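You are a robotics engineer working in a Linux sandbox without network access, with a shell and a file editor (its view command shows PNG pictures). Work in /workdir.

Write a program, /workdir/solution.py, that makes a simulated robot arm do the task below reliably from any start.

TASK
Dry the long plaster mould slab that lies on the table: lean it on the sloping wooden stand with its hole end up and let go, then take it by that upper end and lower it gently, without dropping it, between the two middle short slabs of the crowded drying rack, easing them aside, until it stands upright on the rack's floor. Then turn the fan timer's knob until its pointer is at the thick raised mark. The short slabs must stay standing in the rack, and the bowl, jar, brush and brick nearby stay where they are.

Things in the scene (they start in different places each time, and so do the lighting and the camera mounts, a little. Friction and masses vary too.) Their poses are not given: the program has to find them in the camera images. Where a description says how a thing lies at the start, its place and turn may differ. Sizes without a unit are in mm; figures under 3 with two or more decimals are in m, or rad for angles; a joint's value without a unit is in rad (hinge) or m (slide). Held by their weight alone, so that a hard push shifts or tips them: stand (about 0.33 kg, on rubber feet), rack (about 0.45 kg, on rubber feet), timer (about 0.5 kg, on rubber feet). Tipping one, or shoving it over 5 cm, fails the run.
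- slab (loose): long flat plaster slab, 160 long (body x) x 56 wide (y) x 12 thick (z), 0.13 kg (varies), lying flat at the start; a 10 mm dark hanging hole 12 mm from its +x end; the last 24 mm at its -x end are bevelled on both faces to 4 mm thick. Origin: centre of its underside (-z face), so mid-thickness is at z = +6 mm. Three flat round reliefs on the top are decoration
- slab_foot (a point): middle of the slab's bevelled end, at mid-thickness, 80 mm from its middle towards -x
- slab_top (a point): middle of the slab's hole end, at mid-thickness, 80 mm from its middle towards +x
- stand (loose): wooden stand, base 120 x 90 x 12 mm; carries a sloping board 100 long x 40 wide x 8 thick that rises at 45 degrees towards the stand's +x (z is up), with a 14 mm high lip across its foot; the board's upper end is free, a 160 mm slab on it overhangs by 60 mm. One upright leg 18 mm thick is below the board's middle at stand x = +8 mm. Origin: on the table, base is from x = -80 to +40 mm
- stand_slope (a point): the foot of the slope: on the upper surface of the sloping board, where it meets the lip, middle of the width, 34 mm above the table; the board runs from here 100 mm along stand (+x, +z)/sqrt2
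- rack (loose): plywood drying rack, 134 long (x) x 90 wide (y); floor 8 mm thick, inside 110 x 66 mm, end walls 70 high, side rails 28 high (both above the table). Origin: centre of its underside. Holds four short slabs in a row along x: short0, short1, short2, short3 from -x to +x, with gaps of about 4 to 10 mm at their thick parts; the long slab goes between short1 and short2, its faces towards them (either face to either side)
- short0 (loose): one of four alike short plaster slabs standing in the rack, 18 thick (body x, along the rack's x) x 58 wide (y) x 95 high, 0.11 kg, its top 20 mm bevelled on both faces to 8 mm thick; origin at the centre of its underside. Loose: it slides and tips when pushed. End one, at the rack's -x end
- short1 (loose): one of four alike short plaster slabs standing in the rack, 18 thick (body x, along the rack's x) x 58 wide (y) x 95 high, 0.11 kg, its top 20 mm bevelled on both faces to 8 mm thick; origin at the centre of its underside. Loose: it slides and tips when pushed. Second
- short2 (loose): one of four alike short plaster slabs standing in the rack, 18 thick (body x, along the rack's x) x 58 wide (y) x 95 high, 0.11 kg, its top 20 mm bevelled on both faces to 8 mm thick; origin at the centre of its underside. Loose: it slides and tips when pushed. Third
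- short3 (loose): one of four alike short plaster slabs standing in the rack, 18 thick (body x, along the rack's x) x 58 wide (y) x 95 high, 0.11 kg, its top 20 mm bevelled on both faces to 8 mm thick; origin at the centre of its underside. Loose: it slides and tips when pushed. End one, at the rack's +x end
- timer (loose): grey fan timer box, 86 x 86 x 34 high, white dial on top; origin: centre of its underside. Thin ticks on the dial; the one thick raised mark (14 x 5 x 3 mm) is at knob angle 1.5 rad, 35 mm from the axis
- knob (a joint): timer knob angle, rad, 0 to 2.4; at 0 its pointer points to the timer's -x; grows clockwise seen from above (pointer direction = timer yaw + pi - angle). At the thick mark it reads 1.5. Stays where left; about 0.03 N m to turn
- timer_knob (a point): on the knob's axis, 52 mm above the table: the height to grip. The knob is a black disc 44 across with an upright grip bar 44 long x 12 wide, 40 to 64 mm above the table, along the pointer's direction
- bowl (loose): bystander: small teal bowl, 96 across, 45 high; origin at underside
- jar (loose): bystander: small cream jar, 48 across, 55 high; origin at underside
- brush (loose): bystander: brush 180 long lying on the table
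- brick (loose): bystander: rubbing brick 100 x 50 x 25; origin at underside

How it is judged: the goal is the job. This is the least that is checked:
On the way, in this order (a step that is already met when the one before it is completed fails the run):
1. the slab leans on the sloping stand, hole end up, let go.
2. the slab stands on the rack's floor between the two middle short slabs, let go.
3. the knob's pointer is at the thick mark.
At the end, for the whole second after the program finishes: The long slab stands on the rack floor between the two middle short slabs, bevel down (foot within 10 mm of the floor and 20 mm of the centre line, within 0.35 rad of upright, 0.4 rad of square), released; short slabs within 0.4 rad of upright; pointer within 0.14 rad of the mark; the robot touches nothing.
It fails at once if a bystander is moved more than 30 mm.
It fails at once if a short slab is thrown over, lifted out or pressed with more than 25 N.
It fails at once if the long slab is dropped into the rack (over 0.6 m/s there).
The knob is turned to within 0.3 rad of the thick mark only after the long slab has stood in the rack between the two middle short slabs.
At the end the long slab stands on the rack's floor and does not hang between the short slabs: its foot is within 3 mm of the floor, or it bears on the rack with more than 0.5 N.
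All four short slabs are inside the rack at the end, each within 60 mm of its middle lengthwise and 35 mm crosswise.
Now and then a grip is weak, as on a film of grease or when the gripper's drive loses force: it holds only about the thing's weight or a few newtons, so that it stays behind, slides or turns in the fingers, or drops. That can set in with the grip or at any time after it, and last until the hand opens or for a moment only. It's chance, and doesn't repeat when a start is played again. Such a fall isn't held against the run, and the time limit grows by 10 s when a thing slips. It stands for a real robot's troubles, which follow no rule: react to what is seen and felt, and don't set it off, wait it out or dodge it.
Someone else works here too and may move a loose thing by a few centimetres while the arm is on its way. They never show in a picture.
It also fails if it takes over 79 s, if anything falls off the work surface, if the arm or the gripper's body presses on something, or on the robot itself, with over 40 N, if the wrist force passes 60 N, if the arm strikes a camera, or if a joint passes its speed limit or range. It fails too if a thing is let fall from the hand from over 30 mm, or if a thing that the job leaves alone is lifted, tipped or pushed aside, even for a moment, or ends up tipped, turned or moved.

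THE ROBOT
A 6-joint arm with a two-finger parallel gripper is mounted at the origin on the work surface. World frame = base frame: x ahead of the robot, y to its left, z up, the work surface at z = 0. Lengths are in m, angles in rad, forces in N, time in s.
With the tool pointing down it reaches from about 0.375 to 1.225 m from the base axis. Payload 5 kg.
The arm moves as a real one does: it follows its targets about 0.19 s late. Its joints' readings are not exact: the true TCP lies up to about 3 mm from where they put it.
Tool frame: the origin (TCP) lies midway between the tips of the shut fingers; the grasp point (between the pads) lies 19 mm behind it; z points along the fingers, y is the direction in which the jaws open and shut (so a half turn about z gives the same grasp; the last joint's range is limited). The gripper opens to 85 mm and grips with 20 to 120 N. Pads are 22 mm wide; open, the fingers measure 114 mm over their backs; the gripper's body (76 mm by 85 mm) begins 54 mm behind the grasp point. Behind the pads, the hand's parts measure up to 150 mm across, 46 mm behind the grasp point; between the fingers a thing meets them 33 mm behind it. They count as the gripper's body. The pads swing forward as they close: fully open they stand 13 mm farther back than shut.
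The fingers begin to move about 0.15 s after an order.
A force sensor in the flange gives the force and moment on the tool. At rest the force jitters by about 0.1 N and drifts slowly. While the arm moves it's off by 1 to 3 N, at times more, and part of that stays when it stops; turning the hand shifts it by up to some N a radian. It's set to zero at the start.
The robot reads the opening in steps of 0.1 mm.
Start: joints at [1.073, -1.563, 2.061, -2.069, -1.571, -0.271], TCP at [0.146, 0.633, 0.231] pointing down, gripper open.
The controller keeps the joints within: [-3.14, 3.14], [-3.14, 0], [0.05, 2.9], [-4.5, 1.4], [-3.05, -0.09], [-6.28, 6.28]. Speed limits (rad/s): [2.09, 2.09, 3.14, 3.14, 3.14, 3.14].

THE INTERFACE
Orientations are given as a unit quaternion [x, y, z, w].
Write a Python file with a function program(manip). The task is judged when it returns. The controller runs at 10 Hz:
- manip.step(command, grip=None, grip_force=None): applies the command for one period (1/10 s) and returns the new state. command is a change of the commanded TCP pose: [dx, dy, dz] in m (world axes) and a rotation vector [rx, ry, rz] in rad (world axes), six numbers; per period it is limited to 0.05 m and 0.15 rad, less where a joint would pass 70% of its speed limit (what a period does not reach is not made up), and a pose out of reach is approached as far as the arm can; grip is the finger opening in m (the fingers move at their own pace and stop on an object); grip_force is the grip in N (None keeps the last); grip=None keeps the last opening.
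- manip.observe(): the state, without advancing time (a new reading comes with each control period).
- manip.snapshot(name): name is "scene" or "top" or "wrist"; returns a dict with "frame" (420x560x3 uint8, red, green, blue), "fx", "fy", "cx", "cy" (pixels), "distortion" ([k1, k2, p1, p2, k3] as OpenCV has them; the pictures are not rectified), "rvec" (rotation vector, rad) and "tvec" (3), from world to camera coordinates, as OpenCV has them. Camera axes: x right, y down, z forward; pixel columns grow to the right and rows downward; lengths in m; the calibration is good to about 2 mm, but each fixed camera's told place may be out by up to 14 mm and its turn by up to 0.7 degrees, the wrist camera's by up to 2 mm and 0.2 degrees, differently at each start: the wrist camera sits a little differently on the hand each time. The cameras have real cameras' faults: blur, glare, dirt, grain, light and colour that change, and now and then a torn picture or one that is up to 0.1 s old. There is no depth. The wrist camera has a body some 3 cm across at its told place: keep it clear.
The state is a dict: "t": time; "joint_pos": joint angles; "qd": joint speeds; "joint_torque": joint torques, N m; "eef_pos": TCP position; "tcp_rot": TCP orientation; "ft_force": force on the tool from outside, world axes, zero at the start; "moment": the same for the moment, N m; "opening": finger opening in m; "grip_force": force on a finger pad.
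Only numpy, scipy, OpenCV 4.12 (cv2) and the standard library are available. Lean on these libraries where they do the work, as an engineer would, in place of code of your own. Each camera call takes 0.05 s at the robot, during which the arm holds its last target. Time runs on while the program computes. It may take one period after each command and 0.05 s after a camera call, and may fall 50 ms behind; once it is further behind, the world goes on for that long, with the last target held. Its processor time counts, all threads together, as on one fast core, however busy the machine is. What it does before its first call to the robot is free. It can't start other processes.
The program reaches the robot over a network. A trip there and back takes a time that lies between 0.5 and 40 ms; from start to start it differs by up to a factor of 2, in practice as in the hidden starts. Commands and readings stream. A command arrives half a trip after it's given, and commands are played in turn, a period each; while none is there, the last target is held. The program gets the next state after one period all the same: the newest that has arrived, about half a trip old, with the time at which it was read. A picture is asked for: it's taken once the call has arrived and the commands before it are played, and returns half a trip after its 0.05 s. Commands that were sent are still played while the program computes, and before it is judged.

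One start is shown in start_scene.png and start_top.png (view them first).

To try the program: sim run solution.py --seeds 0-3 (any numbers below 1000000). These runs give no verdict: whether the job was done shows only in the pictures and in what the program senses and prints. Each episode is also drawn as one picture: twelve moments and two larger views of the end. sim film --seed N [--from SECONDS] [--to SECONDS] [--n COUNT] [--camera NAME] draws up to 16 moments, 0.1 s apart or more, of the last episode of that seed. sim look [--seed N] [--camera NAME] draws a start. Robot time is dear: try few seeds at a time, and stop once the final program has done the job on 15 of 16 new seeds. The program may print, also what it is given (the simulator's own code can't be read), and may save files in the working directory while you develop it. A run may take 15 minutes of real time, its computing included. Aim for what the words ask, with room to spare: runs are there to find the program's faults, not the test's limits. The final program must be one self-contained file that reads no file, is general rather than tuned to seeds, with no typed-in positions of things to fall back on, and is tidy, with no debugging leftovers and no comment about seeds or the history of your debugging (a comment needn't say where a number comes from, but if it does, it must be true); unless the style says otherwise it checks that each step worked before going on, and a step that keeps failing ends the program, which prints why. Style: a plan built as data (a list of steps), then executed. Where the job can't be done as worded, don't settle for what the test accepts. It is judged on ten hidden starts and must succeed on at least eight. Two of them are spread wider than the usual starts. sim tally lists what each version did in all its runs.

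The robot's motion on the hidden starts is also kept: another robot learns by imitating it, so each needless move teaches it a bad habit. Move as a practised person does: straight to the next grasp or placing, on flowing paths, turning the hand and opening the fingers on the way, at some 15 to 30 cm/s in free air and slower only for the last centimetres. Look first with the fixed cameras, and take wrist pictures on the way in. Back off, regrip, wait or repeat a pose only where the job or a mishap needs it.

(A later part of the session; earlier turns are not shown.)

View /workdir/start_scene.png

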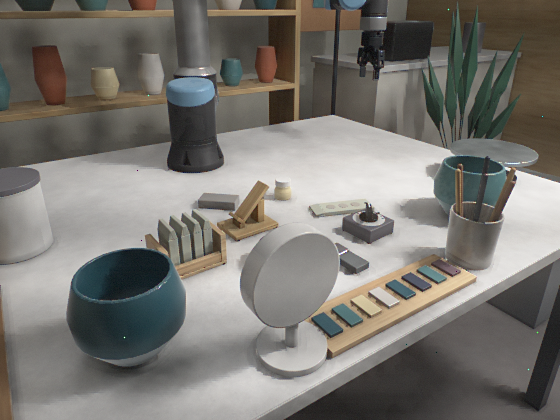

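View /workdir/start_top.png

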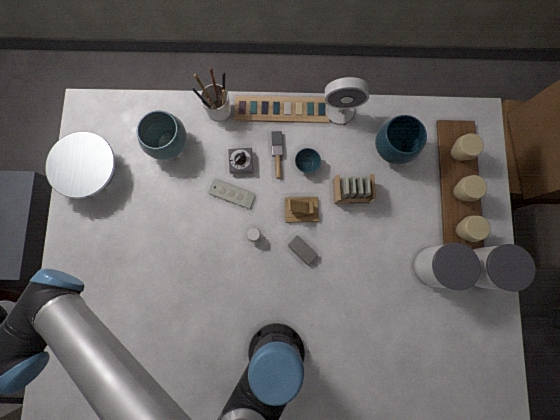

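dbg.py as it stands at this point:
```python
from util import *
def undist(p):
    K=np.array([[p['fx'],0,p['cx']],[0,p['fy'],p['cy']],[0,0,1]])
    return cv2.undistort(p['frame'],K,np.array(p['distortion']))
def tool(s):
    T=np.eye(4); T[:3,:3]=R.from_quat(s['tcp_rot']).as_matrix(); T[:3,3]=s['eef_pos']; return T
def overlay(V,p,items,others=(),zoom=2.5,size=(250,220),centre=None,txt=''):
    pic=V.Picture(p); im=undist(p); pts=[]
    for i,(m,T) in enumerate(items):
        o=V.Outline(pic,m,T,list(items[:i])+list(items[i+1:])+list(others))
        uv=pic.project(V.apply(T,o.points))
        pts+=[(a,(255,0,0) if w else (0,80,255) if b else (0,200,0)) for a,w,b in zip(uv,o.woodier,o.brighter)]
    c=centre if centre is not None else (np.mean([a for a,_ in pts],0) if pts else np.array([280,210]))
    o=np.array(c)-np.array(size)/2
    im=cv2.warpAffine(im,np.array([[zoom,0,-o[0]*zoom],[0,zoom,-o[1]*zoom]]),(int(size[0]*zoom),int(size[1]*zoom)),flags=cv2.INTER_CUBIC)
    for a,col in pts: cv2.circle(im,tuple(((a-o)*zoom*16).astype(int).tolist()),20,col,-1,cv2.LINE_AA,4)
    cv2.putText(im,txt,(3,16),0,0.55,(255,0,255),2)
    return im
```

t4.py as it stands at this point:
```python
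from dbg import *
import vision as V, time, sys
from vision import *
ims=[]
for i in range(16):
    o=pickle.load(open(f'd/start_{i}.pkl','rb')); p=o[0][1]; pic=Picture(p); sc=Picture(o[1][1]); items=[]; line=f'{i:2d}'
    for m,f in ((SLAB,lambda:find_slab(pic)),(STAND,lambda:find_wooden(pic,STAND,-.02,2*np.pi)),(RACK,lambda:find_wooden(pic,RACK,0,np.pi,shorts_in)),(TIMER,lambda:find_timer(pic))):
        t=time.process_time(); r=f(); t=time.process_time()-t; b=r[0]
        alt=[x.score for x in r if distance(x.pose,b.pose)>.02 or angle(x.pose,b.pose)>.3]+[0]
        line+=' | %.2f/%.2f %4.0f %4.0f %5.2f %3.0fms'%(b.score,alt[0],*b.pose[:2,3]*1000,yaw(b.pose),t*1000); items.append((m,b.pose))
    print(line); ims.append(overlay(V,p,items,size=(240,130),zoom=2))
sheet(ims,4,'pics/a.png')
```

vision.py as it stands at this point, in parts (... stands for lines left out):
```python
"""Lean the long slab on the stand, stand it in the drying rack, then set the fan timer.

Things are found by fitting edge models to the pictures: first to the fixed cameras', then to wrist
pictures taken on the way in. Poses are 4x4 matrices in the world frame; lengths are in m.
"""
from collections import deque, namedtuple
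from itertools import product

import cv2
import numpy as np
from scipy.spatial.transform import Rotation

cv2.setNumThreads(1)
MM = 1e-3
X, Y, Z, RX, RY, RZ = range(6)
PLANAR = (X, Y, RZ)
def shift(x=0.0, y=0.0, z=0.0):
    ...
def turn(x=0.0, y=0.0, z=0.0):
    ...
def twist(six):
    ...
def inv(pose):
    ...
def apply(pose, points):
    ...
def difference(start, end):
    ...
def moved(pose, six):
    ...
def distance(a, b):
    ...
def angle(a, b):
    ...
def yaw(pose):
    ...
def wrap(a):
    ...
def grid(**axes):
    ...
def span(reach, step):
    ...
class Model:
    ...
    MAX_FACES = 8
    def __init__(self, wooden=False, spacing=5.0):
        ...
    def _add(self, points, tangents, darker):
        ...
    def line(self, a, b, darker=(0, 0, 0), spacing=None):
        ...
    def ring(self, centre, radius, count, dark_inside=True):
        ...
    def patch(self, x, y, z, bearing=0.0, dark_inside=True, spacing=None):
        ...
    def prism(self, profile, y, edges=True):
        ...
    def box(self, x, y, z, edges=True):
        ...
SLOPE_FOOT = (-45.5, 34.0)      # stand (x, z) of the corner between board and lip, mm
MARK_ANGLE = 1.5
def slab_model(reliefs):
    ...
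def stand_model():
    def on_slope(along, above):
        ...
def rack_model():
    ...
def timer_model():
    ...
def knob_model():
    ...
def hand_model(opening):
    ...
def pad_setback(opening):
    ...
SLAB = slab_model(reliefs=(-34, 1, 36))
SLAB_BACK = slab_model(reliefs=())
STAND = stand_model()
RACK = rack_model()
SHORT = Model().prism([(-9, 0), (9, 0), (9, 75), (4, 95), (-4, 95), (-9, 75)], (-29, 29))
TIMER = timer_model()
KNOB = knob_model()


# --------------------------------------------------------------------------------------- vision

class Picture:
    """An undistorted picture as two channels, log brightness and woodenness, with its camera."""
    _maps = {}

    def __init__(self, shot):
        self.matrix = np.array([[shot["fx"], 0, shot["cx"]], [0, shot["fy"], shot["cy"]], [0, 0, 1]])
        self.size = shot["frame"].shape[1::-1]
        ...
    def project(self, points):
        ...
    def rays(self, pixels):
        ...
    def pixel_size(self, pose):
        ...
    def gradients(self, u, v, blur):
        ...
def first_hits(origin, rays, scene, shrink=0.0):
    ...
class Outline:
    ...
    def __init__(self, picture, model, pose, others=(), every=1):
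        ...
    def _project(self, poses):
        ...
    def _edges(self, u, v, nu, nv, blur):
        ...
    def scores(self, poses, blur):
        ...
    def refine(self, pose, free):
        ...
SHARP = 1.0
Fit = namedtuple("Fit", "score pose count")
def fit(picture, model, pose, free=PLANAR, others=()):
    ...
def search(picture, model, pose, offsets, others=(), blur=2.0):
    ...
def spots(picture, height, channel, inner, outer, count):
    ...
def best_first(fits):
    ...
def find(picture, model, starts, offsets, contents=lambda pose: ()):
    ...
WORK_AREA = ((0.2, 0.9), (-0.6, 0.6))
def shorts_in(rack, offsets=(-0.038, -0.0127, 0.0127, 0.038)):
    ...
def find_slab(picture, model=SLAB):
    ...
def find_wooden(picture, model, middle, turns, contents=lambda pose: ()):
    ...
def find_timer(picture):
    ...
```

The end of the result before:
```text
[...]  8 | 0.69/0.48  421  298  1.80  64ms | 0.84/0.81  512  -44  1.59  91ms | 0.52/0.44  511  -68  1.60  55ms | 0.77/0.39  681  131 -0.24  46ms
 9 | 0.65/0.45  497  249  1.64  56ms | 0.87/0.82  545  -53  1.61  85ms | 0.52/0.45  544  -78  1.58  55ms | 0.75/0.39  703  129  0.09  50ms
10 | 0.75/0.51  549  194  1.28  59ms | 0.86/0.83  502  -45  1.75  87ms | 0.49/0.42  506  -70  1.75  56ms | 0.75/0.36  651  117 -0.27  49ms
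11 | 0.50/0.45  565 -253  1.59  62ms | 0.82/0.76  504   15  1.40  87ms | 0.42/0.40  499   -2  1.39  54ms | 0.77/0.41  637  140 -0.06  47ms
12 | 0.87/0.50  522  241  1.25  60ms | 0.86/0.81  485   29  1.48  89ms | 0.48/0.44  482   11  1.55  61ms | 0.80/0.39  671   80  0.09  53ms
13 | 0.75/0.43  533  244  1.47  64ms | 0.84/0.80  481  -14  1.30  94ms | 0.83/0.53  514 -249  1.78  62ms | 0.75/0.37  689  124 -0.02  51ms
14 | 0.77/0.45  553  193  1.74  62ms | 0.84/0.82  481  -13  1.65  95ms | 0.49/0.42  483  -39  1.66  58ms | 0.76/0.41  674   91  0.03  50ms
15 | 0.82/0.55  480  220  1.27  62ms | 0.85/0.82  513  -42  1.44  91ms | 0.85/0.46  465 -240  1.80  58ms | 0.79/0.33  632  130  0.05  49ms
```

```bash
cd /workdir && cat > t5.py <<'E'
from dbg import *
from vision import *
import vision as V
ims=[]
for i in (0,5,11,1,2,6):
    o=pickle.load(open(f'd/start_{i}.pkl','rb')); p=o[0][1]; pic=Picture(p)
    im=cv2.resize(undist(p)[60:300,60:500],None,fx=2,fy=2,interpolation=cv2.INTER_CUBIC)
    for sp,z,c in ((spots(pic,.012,0,.008,.0025,60),.012,(0,0,255)),(spots(pic,.025,1,.036,.08,8),.025,(255,0,0)),(spots(pic,.06,1,.04,.02,12),.06,(0,160,0))):
        for k,s in enumerate(sp):
            uv=(pic.project(s[None,:3,3]+[0,0,z])[0]-60)*2+.5
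            cv2.circle(im,tuple(uv.astype(int).tolist()),3,c,1); cv2.putText(im,str(k),tuple((uv+4).astype(int).tolist()),0,.4,c)
    ims.append(im)
sheet(ims,2,'pics/a.png')
E
python3 t5.py
```

View /workdir/pics/a.png

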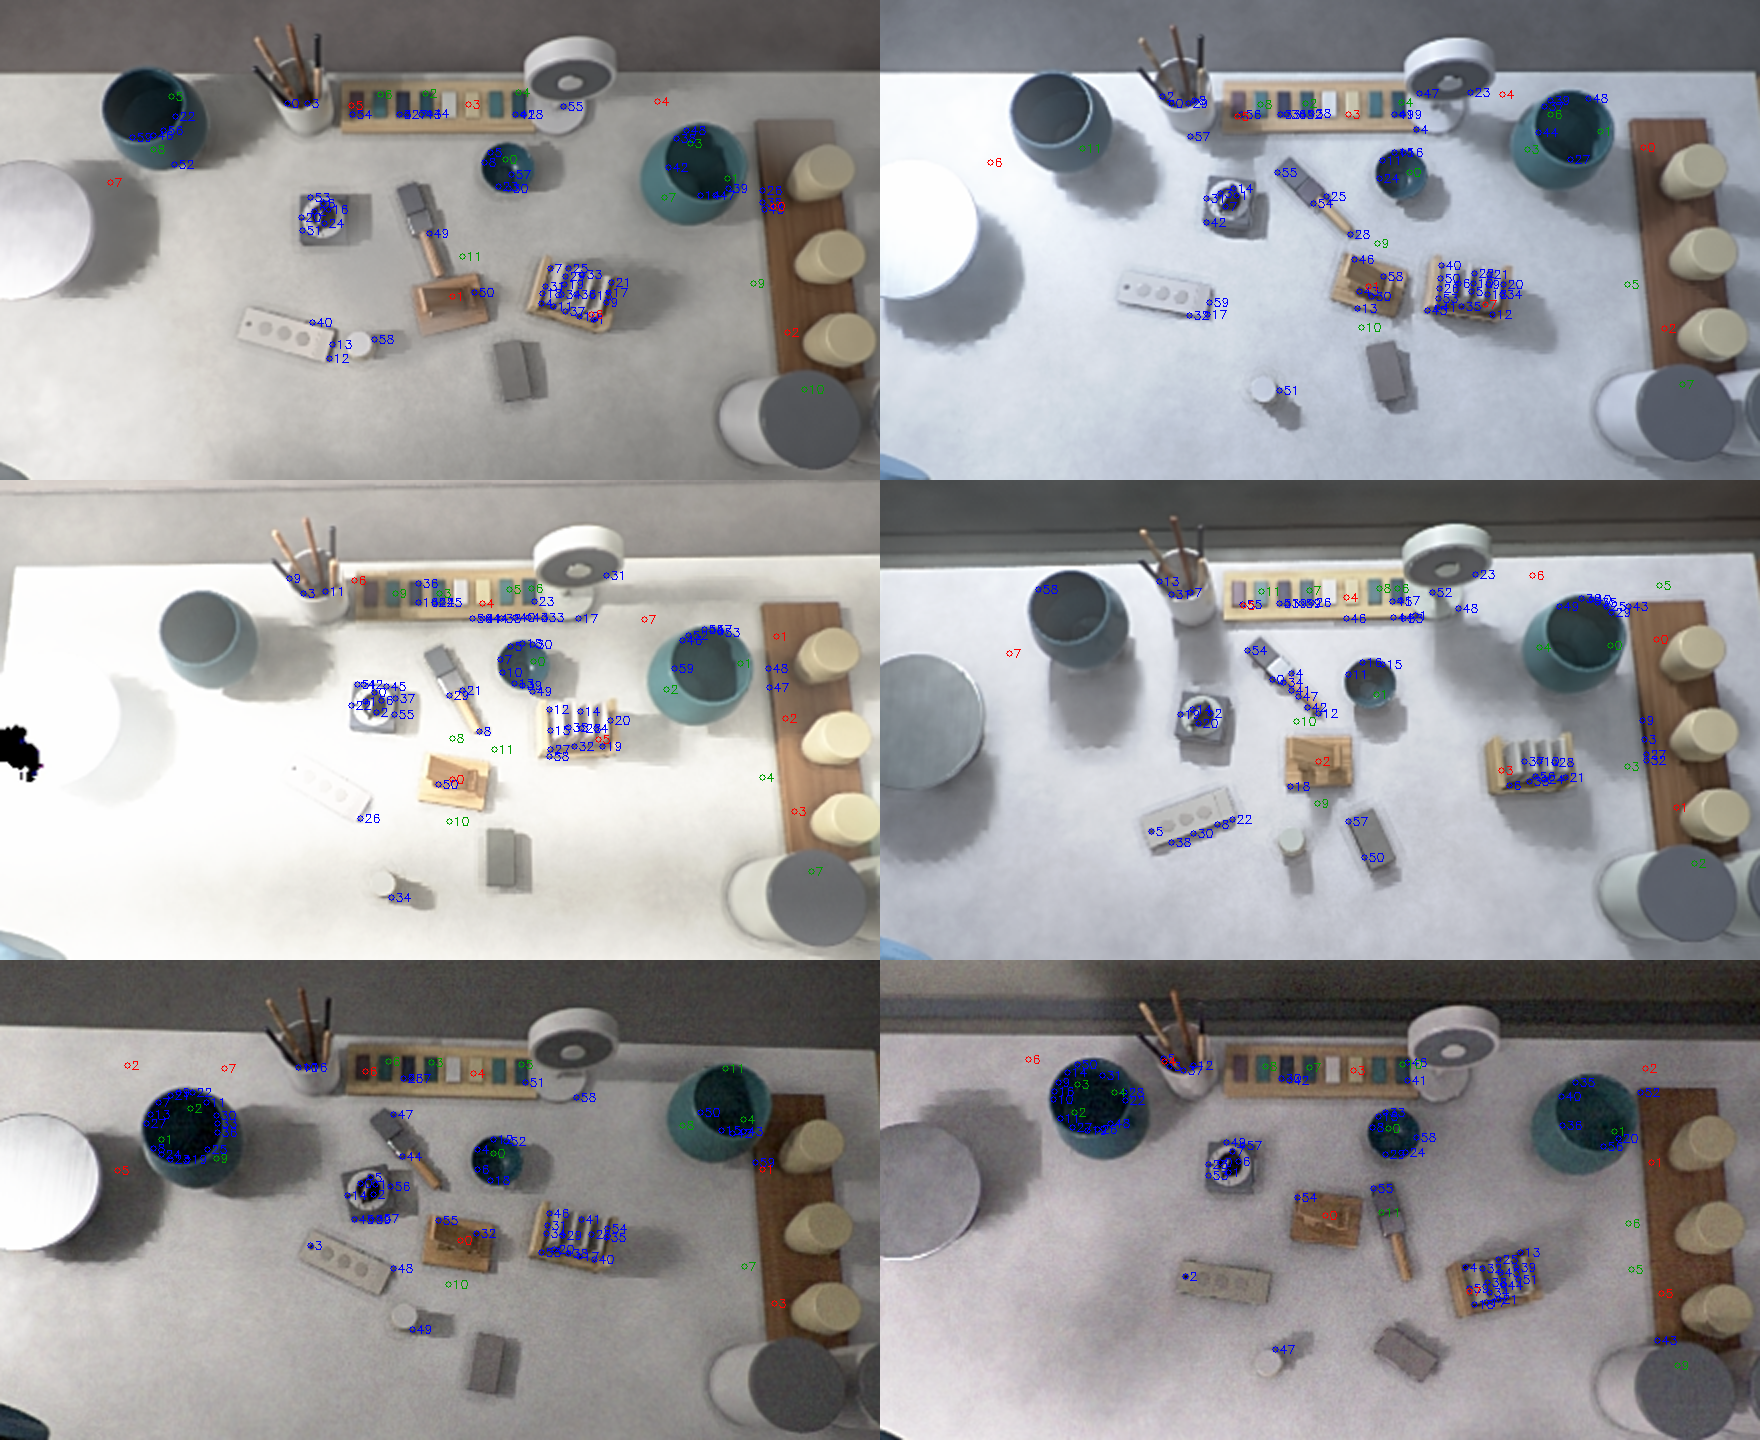

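```bash
cd /workdir && python3 - <<'E'
s=open('vision.py').read()
a=s.index("class Picture:")
s=s[:a]+'''SHARP = 1.0                                 # blur, in pixels, for exact fits
WORK_AREA = ((0.22, 0.88), (-0.56, 0.56))   # the part of the table that is searched
Fit = namedtuple("Fit", "score pose count")


def gradient_image(channels, blur):
    """Both channels' gradients along u, then along v, scaled so that 1 is a faint but real edge."""
    smooth = cv2.GaussianBlur(channels, (0, 0), blur)
    image = cv2.merge([cv2.Sobel(smooth, -1, *order, scale=1 / 8) for order in ((1, 0), (0, 1))])
    grain = np.median(np.abs(image[::7, ::7]).reshape(-1, 2), axis=0)
    faint = np.maximum(4 * grain, np.array([0.008, 0.005]) / blur)
    return cv2.multiply(image, tuple(np.tile(1 / faint, 2).tolist()))


def edge_match(gradients, nu, nv, brighter, woodier):
    """How strongly an expected edge shows: as a slope, and as a match between -1 and 1.

    `brighter` and `woodier` are the expected signs of change along the normal (nu, nv), 0 if unknown.
    """
    light_u, wood_u, light_v, wood_v = gradients
    light, wood = light_u * nu + light_v * nv, wood_u * nu + wood_v * nv
    use_light, use_wood = np.float32(woodier == 0), np.float32(brighter == 0)
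    slope = use_light * use_wood * np.sqrt(light ** 2 + wood ** 2) + light * brighter + wood * woodier
    energy = use_light * (light_u ** 2 + light_v ** 2) + use_wood * (wood_u ** 2 + wood_v ** 2)
    return slope, slope * np.abs(slope) / (1 + energy)


class Camera:
    """A pinhole camera."""

    def __init__(self, matrix, from_world, size):
        self.projection = matrix @ from_world[:3]
        self.centre = inv(from_world)[:3, 3]
        self.size = size

    def project(self, points):
        h = points @ self.projection[:, :3].T + self.projection[:, 3]
        return h[:, :2] / np.maximum(h[:, 2:], 1e-3)

    def rays(self, pixels):
        return np.c_[pixels, np.ones(len(pixels))] @ inv(self.projection[:, :3]).T


OVERHEAD = Camera(np.array([[4000, 0, 200], [0, 4000, 200], [0, 0, 1]]),
                  shift(z=4) @ turn(x=np.pi), (400, 400))


class Picture(Camera):
    """A snapshot, undistorted, as two channels: log brightness and woodenness."""
    _maps = {}

    def __init__(self, shot):
        matrix = np.array([[shot["fx"], 0, shot["cx"]], [0, shot["fy"], shot["cy"]], [0, 0, 1]])
        super().__init__(matrix, shift(*np.ravel(shot["tvec"])) @ turn(*np.ravel(shot["rvec"])),
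                         shot["frame"].shape[1::-1])
        key = matrix.tobytes()
        if key not in self._maps:
            self._maps[key] = cv2.initUndistortRectifyMap(
                matrix, np.asarray(shot["distortion"], float), None, matrix, self.size, cv2.CV_32FC1)
        frame = cv2.remap(shot["frame"], *self._maps[key], cv2.INTER_LINEAR,
                          borderMode=cv2.BORDER_REPLICATE)
        red, green, blue = cv2.split(frame.astype(np.float32))
        total = red + green + blue + 60
        self.channels = cv2.merge([cv2.log(total), (red - blue) / total])
        self._gradients = {}

    def gradients(self, u, v, blur):
        if blur not in self._gradients:
            self._gradients[blur] = gradient_image(self.channels, blur)
        return cv2.split(cv2.remap(self._gradients[blur], np.float32(u), np.float32(v),
                                   cv2.INTER_LINEAR))

    def level(self, corner, cell, size):
        """Gradients on a level grid that starts at `corner`; its columns run along x, its rows along y."""
        to_world = np.array([[cell, 0, corner[0]], [0, cell, corner[1]], [0, 0, corner[2]], [0, 0, 1]])
        view = cv2.warpPerspective(self.channels, self.projection @ to_world, size,
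                                   flags=cv2.INTER_LINEAR | cv2.WARP_INVERSE_MAP,
                                   borderMode=cv2.BORDER_REPLICATE)
        return cv2.split(gradient_image(view, 0.8))


def first_hits(origin, rays, scene, shrink=0.0):
    """Per ray: how many ray lengths away it meets the scene, and whether it meets wood there."""
    faces = np.concatenate([model.solids @ inv(pose) for model, pose in scene])
    wooden = np.concatenate([[model.wooden] * len(model.solids) for model, _ in scene])
    outside = np.float32(faces[..., :3] @ origin + faces[..., 3] + shrink)
    closing = np.float32(faces[..., :3]) @ np.float32(rays.T) + np.float32(1e-12)
    crossing = -outside[..., None] / closing
    enter = np.where(closing < 0, crossing, 0).max(1)
    leave = np.where(closing > 0, crossing, np.inf).min(1)
    depth = np.where(enter < leave, enter, np.inf)
    nearest = depth.min(0)
    return nearest, wooden[depth.argmin(0)] & np.isfinite(nearest)


class Outline:
    """The edge points of a posed model that a camera sees past `others`, and what to expect there."""

    def __init__(self, camera, model, pose, others=(), every=1):
        self.camera = camera
        scene = [(model, pose), *others]
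        world = apply(pose, model.points[::every])
        pixels = camera.project(world)
        seen = np.all((pixels > 8) & (pixels < np.subtract(camera.size, 9)), axis=1)
        seen &= first_hits(camera.centre, world - camera.centre, scene, 0.3 * MM)[0] > 1
        self.points, self.tangents, darker = (
            a[::every][seen] for a in (model.points, model.tangents, model.darker))
        pixels = pixels[seen]
        self.normals = np.concatenate(self._project(pose[None])[2:]).T
        darker = camera.project(apply(pose, self.points + MM * darker)) - pixels
        self.brighter = -np.float32(np.sign((darker.round(6) * self.normals).sum(1)))
        self.woodier = np.zeros(len(pixels), np.float32)
        if any(m.wooden for m, _ in scene):
            for side in (-1, 1):
                rays = camera.rays(pixels + 1.5 * side * self.normals)
                self.woodier += side * first_hits(camera.centre, rays, scene)[1]
        self.woodier[self.brighter != 0] = 0
        self.weights = np.float32(np.where(model.wooden & (self.woodier == 0), 0.4, 1.0))
        self.weights[self.brighter != 0] = 1.5

    def _project(self, poses):
        """Per pose and point: the pixel (u, v) and the edge's unit normal there."""
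        matrices = np.float32(self.camera.projection @ poses).transpose(1, 0, 2)
        hu, hv, depth = matrices[..., :3] @ np.float32(self.points.T) + matrices[..., 3:]
        tu, tv, tw = matrices[..., :3] @ np.float32(self.tangents.T)
        u, v = hu / depth, hv / depth
        nu, nv = tv - v * tw, u * tw - tu
        length = np.sqrt(nu * nu + nv * nv) + np.float32(1e-6)
        return u, v, nu / length, nv / length

    def _edges(self, u, v, nu, nv, blur):
        return edge_match(self.camera.gradients(u, v, blur), nu, nv, self.brighter, self.woodier)

    def scores(self, poses, blur):
        """The mean edge match for each pose of a stack."""
        if len(self.points) < 8:
            return np.zeros(len(poses))
        match = np.vstack([self._edges(*self._project(poses[i:i + 200]), blur)[1]
                           for i in range(0, len(poses), 200)])
        return (match * self.weights).sum(1) / self.weights.sum()

    def refine(self, pose, free):
        """Slide the pose onto the nearest edges by robust least squares along its `free` axes."""
        if len(self.points) < 8:
            return pose
        probes = np.arange(-6, 6.1, 0.5)[:, None]
        column = np.arange(len(self.points))
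        steps = np.diag([MM] * 3 + [0.015] * 3)[list(free)]
        nu, nv = self.normals.T
        for width in (3.0, 2.0, 1.3, 1.0):
            pixels = self.camera.project(apply(pose, self.points))
            slope, match = self._edges(pixels[:, 0] + probes * nu, pixels[:, 1] + probes * nv,
                                       nu, nv, SHARP)
            peak = (slope[1:-1] >= slope[:-2]) & (slope[1:-1] > slope[2:])
            match = peak * np.maximum(match[1:-1], 0)
            nearness = np.exp(-0.25 * (probes[1:-1] / width) ** 2)
            best = (match * np.abs(slope[1:-1]) ** 0.25 * nearness).argmax(0)
            before, at, after = (slope[best + k, column] for k in range(3))
            offset = probes[best + 1, 0] + np.clip(
                0.25 * (after - before) / np.maximum(2 * at - before - after, 1e-6), -0.5, 0.5)
            jacobian = np.stack([
                ((self.camera.project(apply(pose @ twist(step), self.points)) - pixels)
                 * self.normals).sum(1) for step in steps], 1)
            delta = np.zeros(len(free))
            for _ in range(3):
                residual = (offset - jacobian @ delta) / (0.6 * width)
                weighted = jacobian.T * self.weights * match[best, column] / (1 + residual ** 2)
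                delta = np.linalg.solve(weighted @ jacobian + 0.2 * np.eye(len(free)), weighted @ offset)
            pose = pose @ twist(delta @ steps)
        return pose


def fit(picture, model, pose, free=PLANAR, others=()):
    """The nearest pose that matches the picture's edges."""
    outline = Outline(picture, model, pose, others)
    pose = outline.refine(pose, free)
    return Fit(outline.scores(pose[None], SHARP)[0], pose, len(outline.points))


def search(picture, model, pose, offsets, others=(), blur=2.0):
    """The best-matching of a pose's `offsets`, coarsely scored on some of the edge points."""
    poses = pose @ offsets
    return poses[Outline(picture, model, pose, others, every=3).scores(poses, blur).argmax()]


def best_first(fits):
    return sorted(fits, key=lambda found: -found.score)


def find(picture, model, height=0.0, contents=lambda pose: (), area=WORK_AREA, count=6):
    """Fits, best first, for a model lying anywhere in an area at any yaw.

    Its level edges are matched everywhere at once on views rectified at their heights.
    """
    cell, rim, bins = 3.5 * MM, 26, 16
    outline = Outline(OVERHEAD, model, shift(z=height), contents(shift(z=height)), every=2)
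    level = np.abs(outline.tangents[:, 2]) < 0.3
    points, normals = outline.points[level], outline.normals[level]
    bearings = np.arctan2(-normals[:, 1], normals[:, 0])
    heights = np.round((points[:, 2] + height) / 0.012) * 0.012
    kinds = list(zip(heights, outline.brighter[level], outline.woodier[level], outline.weights[level]))
    (x0, x1), (y0, y1) = area
    columns, rows = int((x1 - x0) / cell), int((y1 - y0) / cell)
    views = {z: picture.level((x0 - rim * cell, y0 - rim * cell, z), cell,
                              (columns + 2 * rim, rows + 2 * rim)) for z in set(heights)}

    @cache
    def response(sector, z, brighter, woodier, weight):
        nu, nv = np.float32([np.cos(sector * 2 * np.pi / bins), np.sin(sector * 2 * np.pi / bins)])
        return np.int16(edge_match(views[z], nu, nv, brighter, woodier)[1] * (100 * weight))

    peaks = []
    for heading in np.linspace(-np.pi, np.pi, 90, endpoint=False):
        cells = np.round(apply(turn(z=heading), points)[:, :2] / cell).astype(int) + rim
        sectors = np.round((bearings + heading) / (2 * np.pi) * bins).astype(int) % bins
        total = np.zeros((rows, columns), np.int16)
        for (column, row), sector, kind in zip(cells, sectors, kinds):
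            total += response(sector, *kind)[row:row + rows, column:column + columns]
        _, value, _, (column, row) = cv2.minMaxLoc(total)
        peaks.append(Fit(value, shift(x0 + column * cell, y0 + row * cell, height) @ turn(z=heading), 0))
    starts = []
    for peak in best_first(peaks):
        if len(starts) < count and all(
                distance(peak.pose, other) > 0.02 or angle(peak.pose, other) > 0.3 for other in starts):
            starts.append(peak.pose)
    return best_first(fit(picture, model, pose, PLANAR, contents(pose)) for pose in starts)


def shorts_in(rack, offsets=(-0.038, -0.0127, 0.0127, 0.038)):
    return [(SHORT, rack @ shift(x, 0, 8 * MM)) for x in offsets]
'''
s=s.replace("from itertools import product","from functools import cache")
open('vision.py','w').write(s)
E
cat > t4.py <<'E'
from dbg import *
import vision as V, time, sys
from vision import *
ims=[]
for i in range(16):
    o=pickle.load(open(f'd/start_{i}.pkl','rb')); p=o[0][1]; pic=Picture(p); sc=Picture(o[1][1]); items=[]; line=f'{i:2d}'
    for m,f in ((SLAB,lambda:find(pic,SLAB,.006)),(STAND,lambda:find(pic,STAND)),(RACK,lambda:find(pic,RACK,0,shorts_in)),(TIMER,lambda:find(pic,TIMER))):
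        t=time.process_time(); r=f(); t=time.process_time()-t; b=r[0]
        alt=[x.score for x in r if distance(x.pose,b.pose)>.02 or (angle(x.pose,b.pose)>.3 and m is not RACK)]+[0]
        line+=' | %.2f/%.2f %4.0f %4.0f %5.2f %3.0fms'%(b.score,alt[0],*b.pose[:2,3]*1000,yaw(b.pose),t*1000); items.append((m,b.pose))
        if m is STAND:
            for T in (b.pose,b.pose@shift(-.04)@turn(z=np.pi)):
                line+=' s%.2f'%fit(sc,m,search(sc,m,T,grid(x=span(.035,.005),y=span(.035,.005)))).score
    print(line); ims.append(overlay(V,p,items,size=(240,130),zoom=2))
sheet(ims,4,'pics/a.png')
E
python3 t4.py
```

View /workdir/pics/a.png

```text
 0 | 0.84/0.72  464  270  1.29 146ms | 0.81/0.77  509    1  1.78 178ms s0.73 s0.44 | 0.77/0.43  522 -232 -1.89 164ms | 0.71/0.68  668  203  0.00 117ms
 1 | 0.73/0.63  443  260  1.92 139ms | 0.83/0.77  540   43  1.58 183ms s0.54 s0.23 | 0.47/0.16  540   29 -1.55 166ms | 0.75/0.69  623  232 -0.18 106ms
 2 | 0.72/0.63  520  172  1.18 135ms | 0.84/0.81  560  -12  1.45 174ms s0.53 s0.27 | 0.78/0.49  567 -237 -1.81 158ms | 0.77/0.71  648  132  0.26 101ms
 3 | 0.82/0.70  500  164  1.72 139ms | 0.85/0.80  519  -25  1.52 181ms s0.68 s0.38 | 0.50/0.25  518  -44 -1.64 171ms | 0.78/0.72  668  179 -0.30 115ms
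 4 | 0.70/0.64  525  183  0.97 143ms | 0.86/0.81  516  -69  1.40 182ms s0.66 s0.37 | 0.78/0.47  584 -256  1.55 167ms | 0.78/0.73  668  176  0.15 112ms
 5 | 0.70/0.61  524  278  1.38 139ms | 0.85/0.79  537  -69  1.26 185ms s0.67 s0.39 | 0.80/0.47  517 -255  1.40 164ms | 0.75/0.69  685  160 -0.14 112ms
 6 | 0.63/0.54  476  168  1.43 138ms | 0.80/0.77  597    7  1.45 190ms s0.42 s0.18 | 0.86/0.43  478 -303 -1.34 175ms | 0.76/0.71  684  160 -0.03 115ms
 7 | 0.80/0.69  438  301  1.35 144ms | 0.86/0.82  546  -56  1.70 199ms s0.66 s0.33 | 0.81/0.48  597 -306  1.45 173ms | 0.79/0.75  619   96 -0.27 117ms
 8 | 0.69/0.60  421  298  1.80 140ms | 0.84/0.81  512  -44  1.59 197ms s0.58 s0.25 | 0.79/0.52  461 -240 -1.71 173ms | 0.77/0.72  681  131 -0.23 120ms
 9 | 0.65/0.54  497  249  1.64 146ms | 0.87/0.82  545  -52  1.60 188ms s0.69 s0.32 | 0.71/0.51  510 -272  1.31 171ms | 0.75/0.70  703  129  0.09 122ms
10 | 0.75/0.65  549  194  1.28 143ms | 0.86/0.83  502  -45  1.75 191ms s0.79 s0.47 | 0.76/0.47  534 -234  1.46 169ms | 0.75/0.70  652  117 -0.27 111ms
11 | 0.53/0.53  879  240  0.21 139ms | 0.82/0.76  504   15  1.39 187ms s0.78 s0.44 | 0.71/0.42  591 -222 -1.57 174ms | 0.77/0.74  637  140 -0.05 110ms
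12 | 0.87/0.76  522  241  1.25 144ms | 0.86/0.81  485   29  1.49 189ms s0.74 s0.39 | 0.48/0.42  481    7  1.49 172ms | 0.80/0.74  671   80  0.09 114ms
13 | 0.75/0.65  533  244  1.47 147ms | 0.84/0.80  481  -14  1.30 189ms s0.81 s0.49 | 0.83/0.53  514 -249 -1.36 169ms | 0.75/0.69  689  124 -0.02 114ms
14 | 0.77/0.67  552  193  1.73 145ms | 0.84/0.81  481  -13  1.65 193ms s0.72 s0.40 | 0.80/0.48  494 -294  1.31 175ms | 0.76/0.73  674   92  0.03 115ms
15 | 0.82/0.71  480  220  1.27 147ms | 0.85/0.82  513  -42  1.44 179ms s0.74 s0.38 | 0.85/0.48  465 -240  1.80 166ms | 0.79/0.75  632  130  0.08 109ms
```

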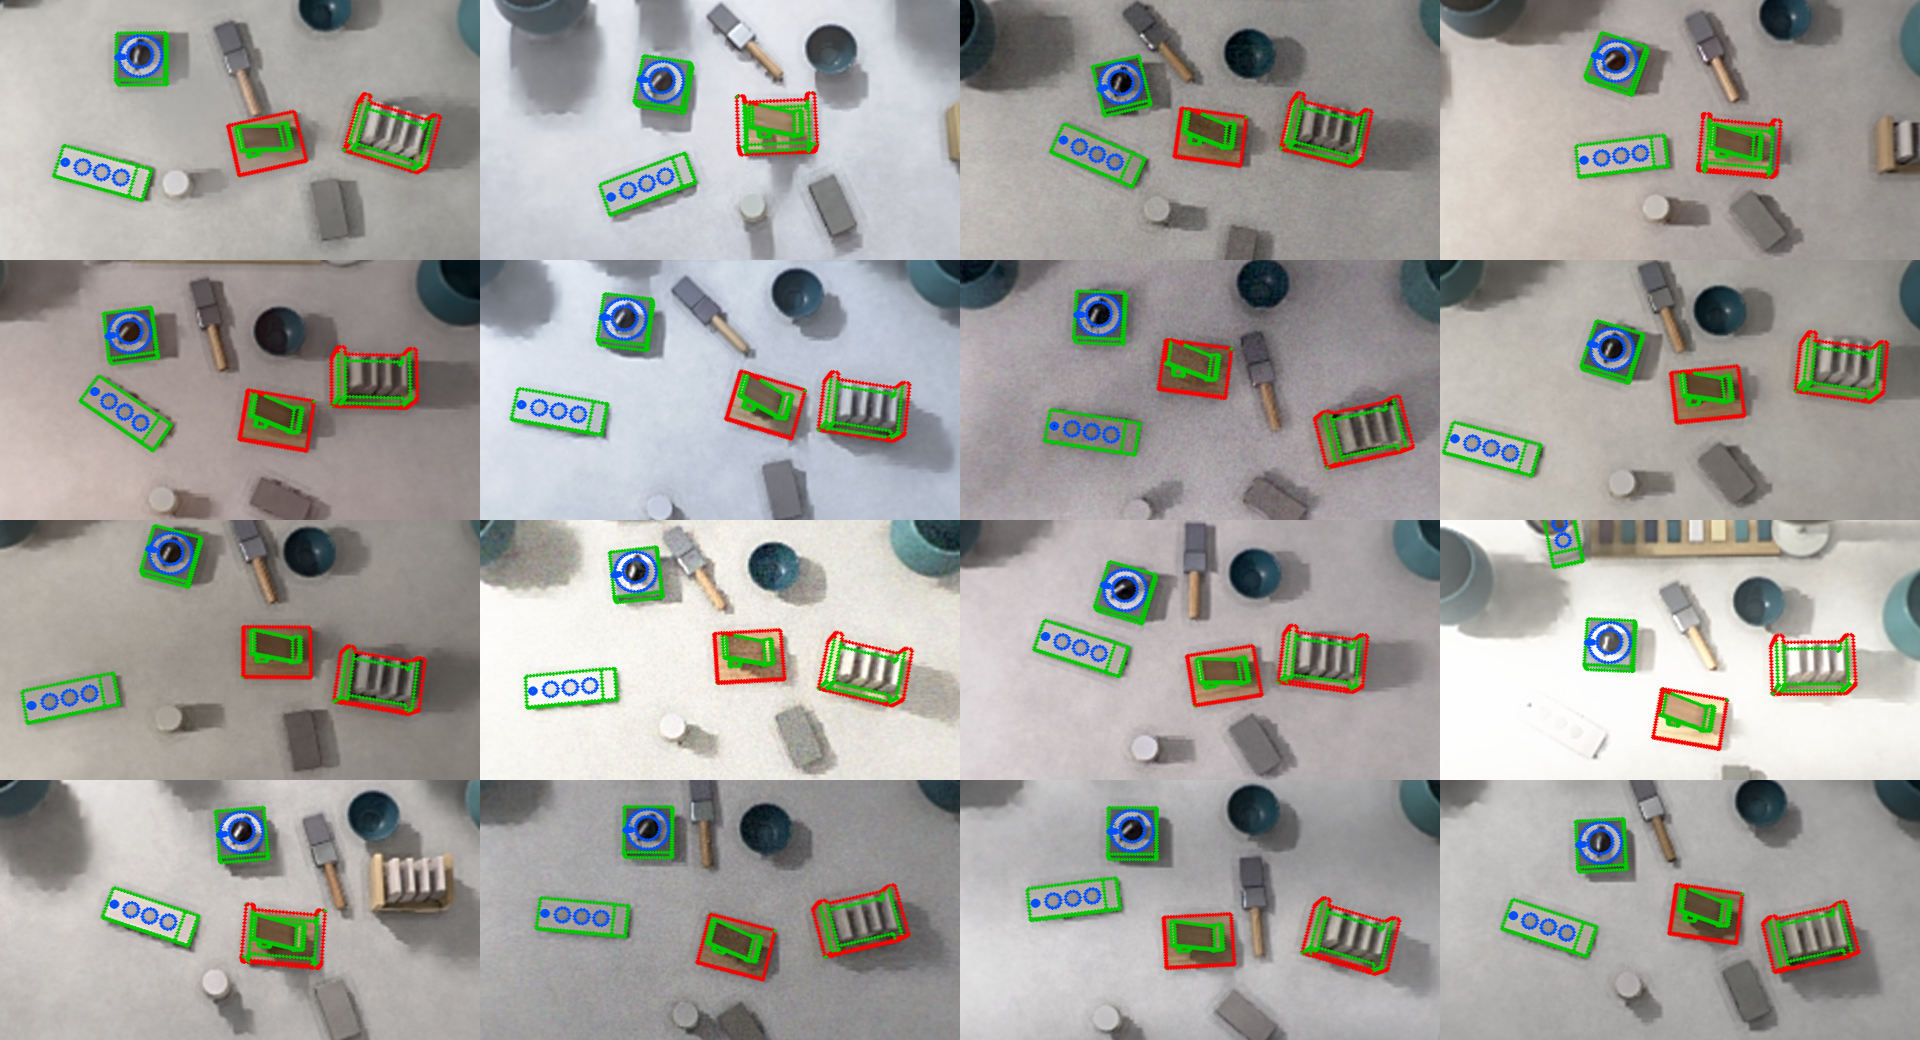

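```bash
cd /workdir && python3 - <<'E'
s=open('vision.py').read()
s=s.replace("area=WORK_AREA, count=6):","area=WORK_AREA, taken=()):")
s=s.replace('''    peaks = []
    for heading in np.linspace(-np.pi, np.pi, 90, endpoint=False):''','''    def blank(image, column, row, radius):
        cv2.circle(image, (int(column), int(row)), int(radius / cell), 0, -1)

    peaks = []
    for heading in np.linspace(-np.pi, np.pi, 72, endpoint=False):''')
s=s.replace('''        _, value, _, (column, row) = cv2.minMaxLoc(total)
        peaks.append(Fit(value, shift(x0 + column * cell, y0 + row * cell, height) @ turn(z=heading), 0))
''','''        for other in taken:
            blank(total, (other[0, 3] - x0) / cell, (other[1, 3] - y0) / cell, 0.07)
        for _ in range(3):
            _, value, _, (column, row) = cv2.minMaxLoc(total)
            place = shift(x0 + column * cell, y0 + row * cell, height)
            peaks.append(Fit(value, place @ turn(z=heading), 0))
            blank(total, column, row, 0.05)
''').replace("len(starts) < count","len(starts) < 8")
s+='''

def find_in_both(top, side, model, **options):
    """The fit that the two fixed cameras support best, allowing for their disagreement."""
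    contents = options.get("contents", lambda pose: ())
    disagreement = grid(x=span(0.036, 0.006), y=span(0.036, 0.006))

    def confirmed(picture, pose):
        pose = search(picture, model, pose, disagreement, contents(pose))
        return fit(picture, model, pose, PLANAR, contents(pose))

    pairs = [(found, confirmed(side, found.pose)) for found in find(top, model, **options)[:3]]
    if pairs[0][0].score < 0.62:
        pairs += [(confirmed(top, found.pose), found) for found in find(side, model, **options)[:3]]
    if DBG: print([(round(float(a.score),2),round(float(b.score),2)) for a,b in pairs],end='')
    return best_first(Fit((above.score + 0.7 * beside.score) / 1.7,
                          (above if above.score > 0.35 else beside).pose, above.count)
                      for above, beside in pairs)[0]
DBG=1
'''
open('vision.py','w').write(s)
E
cat > t4.py <<'E'
from dbg import *
import vision as V, time, sys
from vision import *
ims=[]
for i in range(16):
    o=pickle.load(open(f'd/start_{i}.pkl','rb')); p=o[0][1]; pic=Picture(p); sc=Picture(o[1][1]); items=[];taken=[]
    for m,k in ((TIMER,{}),(STAND,{}),(RACK,dict(contents=shorts_in)),(SLAB,dict(height=.006))):
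        t=time.process_time(); b=find_in_both(pic,sc,m,taken=taken,**k); t=time.process_time()-t; taken.append(b.pose)
        print(i,' | %.2f %4.0f %4.0f %5.2f %3.0fms'%(b.score,*b.pose[:2,3]*1000,yaw(b.pose),t*1000)); items.append((m,b.pose))
E
python3 t4.py
```

```text
[(0.72, 0.59), (0.71, 0.59), (0.7, 0.59)]0  | 0.66  668  203 -0.03 148ms
[(0.81, 0.73), (0.8, 0.73), (0.78, 0.45)]0  | 0.78  509    1  1.78 211ms
[(0.77, 0.64), (0.76, 0.63), (0.42, 0.25)]0  | 0.72  522 -232 -1.89 192ms
[(0.84, 0.42), (0.72, 0.4), (0.52, 0.29)]0  | 0.67  464  270  1.29 155ms
[(0.75, 0.6), (0.69, 0.56), (0.69, 0.56)]1  | 0.69  623  232 -0.18 139ms
[(0.81, 0.54), (0.81, 0.54), (0.77, 0.23)]1  | 0.70  541   43  1.57 228ms
[(0.83, 0.36), (0.83, 0.36), (0.46, 0.39)]1  | 0.64  521 -346 -1.53 184ms
[(0.73, 0.52), (0.63, 0.49), (0.52, 0.34)]1  | 0.64  443  260  1.92 147ms
[(0.77, 0.66), (0.72, 0.63), (0.71, 0.64)]2  | 0.73  648  132  0.26 144ms
[(0.84, 0.53), (0.82, 0.53), (0.81, 0.27)]2  | 0.71  560  -12  1.45 209ms
[(0.78, 0.79), (0.76, 0.79), (0.44, 0.59)]2  | 0.78  567 -238  1.35 186ms
[(0.72, 0.5), (0.63, 0.48), (0.52, 0.26)]2  | 0.63  516  174  1.12 145ms
[(0.78, 0.61), (0.72, 0.53), (0.7, 0.56)]3  | 0.71  668  179 -0.30 128ms
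[(0.85, 0.68), (0.83, 0.68), (0.8, 0.38)]3  | 0.78  519  -25  1.52 195ms
[(0.86, 0.16), (0.86, 0.16), (0.46, 0.38)]3  | 0.57  526 -364  1.59 184ms
[(0.82, 0.6), (0.7, 0.45), (0.52, 0.21)]3  | 0.73  500  164  1.72 149ms
[(0.78, 0.68), (0.73, 0.64), (0.73, 0.64)]4  | 0.74  668  176  0.15 136ms
[(0.85, 0.66), (0.81, 0.37), (0.66, 0.33)]4  | 0.77  517  -69  1.40 203ms
[(0.78, 0.52), (0.78, 0.52), (0.45, 0.37)]4  | 0.67  584 -256  1.55 184ms
[(0.69, 0.51), (0.63, 0.53), (0.53, 0.48)]4  | 0.62  525  183  0.97 140ms
[(0.75, 0.63), (0.69, 0.58), (0.69, 0.58)]5  | 0.70  685  160 -0.14 127ms
[(0.85, 0.67), (0.85, 0.67), (0.79, 0.39)]5  | 0.78  537  -69  1.26 202ms
[(0.8, 0.57), (0.8, 0.57), (0.42, 0.35)]5  | 0.70  517 -255 -1.74 182ms
[(0.7, 0.6), (0.62, 0.36), (0.51, 0.45)]5  | 0.66  524  278  1.38 144ms
[(0.76, 0.54), (0.73, 0.54), (0.71, 0.5)]6  | 0.67  684  160 -0.03 134ms
[(0.8, 0.43), (0.77, 0.16), (0.61, 0.34)]6  | 0.64  597    7  1.45 200ms
[(0.86, 0.63), (0.86, 0.63), (0.42, 0.41)]6  | 0.77  478 -303 -1.34 182ms
[(0.63, 0.4), (0.54, 0.4), (0.5, 0.26)]6  | 0.53  476  168  1.43 144ms
[(0.79, 0.56), (0.75, 0.47), (0.73, 0.48)]7  | 0.69  619   96 -0.27 133ms
[(0.86, 0.66), (0.86, 0.66), (0.82, 0.33)]7  | 0.78  545  -56  1.70 201ms
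[(0.81, 0.83), (0.81, 0.83), (0.47, 0.33)]7  | 0.82  597 -305  1.45 179ms
[(0.8, 0.53), (0.69, 0.5), (0.59, 0.11)]7  | 0.69  438  301  1.35 139ms
[(0.77, 0.54), (0.76, 0.54), (0.72, 0.48)]8  | 0.67  681  131 -0.23 136ms
[(0.84, 0.58), (0.83, 0.58), (0.81, 0.26)]8  | 0.73  512  -44  1.60 199ms
[(0.78, 0.76), (0.77, 0.76), (0.44, 0.34)]8  | 0.77  461 -240  1.43 187ms
[(0.69, 0.48), (0.6, 0.45), (0.51, 0.15)]8  | 0.60  421  298  1.80 148ms
[(0.75, 0.65), (0.7, 0.62), (0.68, 0.62)]9  | 0.71  703  129  0.09 135ms
[(0.87, 0.68), (0.87, 0.69), (0.82, 0.32)]9  | 0.79  545  -53  1.61 197ms
[(0.71, 0.62), (0.71, 0.61), (0.31, 0.24)]9  | 0.67  510 -272 -1.83 185ms
[(0.65, 0.46), (0.54, 0.46), (0.49, 0.33)]9  | 0.57  497  249  1.63 136ms
[(0.75, 0.7), (0.75, 0.7), (0.7, 0.62)]10  | 0.73  652  117 -0.27 125ms
[(0.86, 0.79), (0.86, 0.79), (0.83, 0.47)]10  | 0.83  502  -45  1.76 200ms
[(0.76, 0.74), (0.76, 0.74), (0.48, 0.41)]10  | 0.75  534 -235  1.46 180ms
[(0.74, 0.63), (0.65, 0.39), (0.52, 0.5)]10  | 0.70  549  194  1.28 144ms
[(0.77, 0.61), (0.74, 0.56), (0.72, 0.57)]11  | 0.70  637  140 -0.05 139ms
[(0.82, 0.78), (0.81, 0.77), (0.76, 0.44)]11  | 0.80  504   15  1.39 199ms
[(0.71, 0.77), (0.71, 0.77), (0.46, 0.4)]11  | 0.74  591 -222 -1.57 185ms
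[(0.54, 0.27), (0.53, 0.44), (0.51, 0.48), (0.17, 0.73), (0.15, 0.65), (0.24, 0.48)]11  | 0.50  866  -41  1.57 294ms
[(0.8, 0.56), (0.74, 0.5), (0.72, 0.53)]12  | 0.70  671   80  0.09 135ms
[(0.86, 0.74), (0.81, 0.39), (0.64, 0.34)]12  | 0.81  485   29  1.49 201ms
[(0.79, 0.58), (0.79, 0.58), (0.48, 0.39)]12  | 0.70  579 -218 -1.54 186ms
[(0.87, 0.52), (0.76, 0.35), (0.52, 0.47)]12  | 0.72  522  241  1.25 144ms
[(0.75, 0.64), (0.69, 0.59), (0.69, 0.59)]13  | 0.71  689  124 -0.02 141ms
[(0.85, 0.81), (0.84, 0.81), (0.8, 0.48)]13  | 0.83  481  -13  1.32 201ms
[(0.83, 0.8), (0.83, 0.8), (0.4, 0.32)]13  | 0.82  514 -249  1.78 185ms
[(0.75, 0.62), (0.65, 0.52), (0.45, 0.26)]13  | 0.69  533  244  1.47 137ms
[(0.79, 0.55), (0.76, 0.55), (0.73, 0.51)]14  | 0.69  673   92  0.06 130ms
[(0.84, 0.72), (0.82, 0.4), (0.62, 0.33)]14  | 0.79  481  -13  1.65 196ms
[(0.8, 0.6), (0.8, 0.6), (0.46, 0.32)]14  | 0.72  494 -294 -1.83 184ms
[(0.77, 0.5), (0.66, 0.38), (0.47, 0.36)]14  | 0.66  553  193  1.74 143ms
[(0.79, 0.59), (0.79, 0.58), (0.75, 0.55)]15  | 0.71  632  130  0.08 131ms
[(0.85, 0.74), (0.82, 0.74), (0.81, 0.38)]15  | 0.80  513  -42  1.44 193ms
[(0.85, 0.81), (0.85, 0.81), (0.47, 0.38)]15  | 0.83  465 -240 -1.34 175ms
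[(0.82, 0.74), (0.71, 0.67), (0.51, 0.38)]15  | 0.79  480  220  1.27 143ms
```

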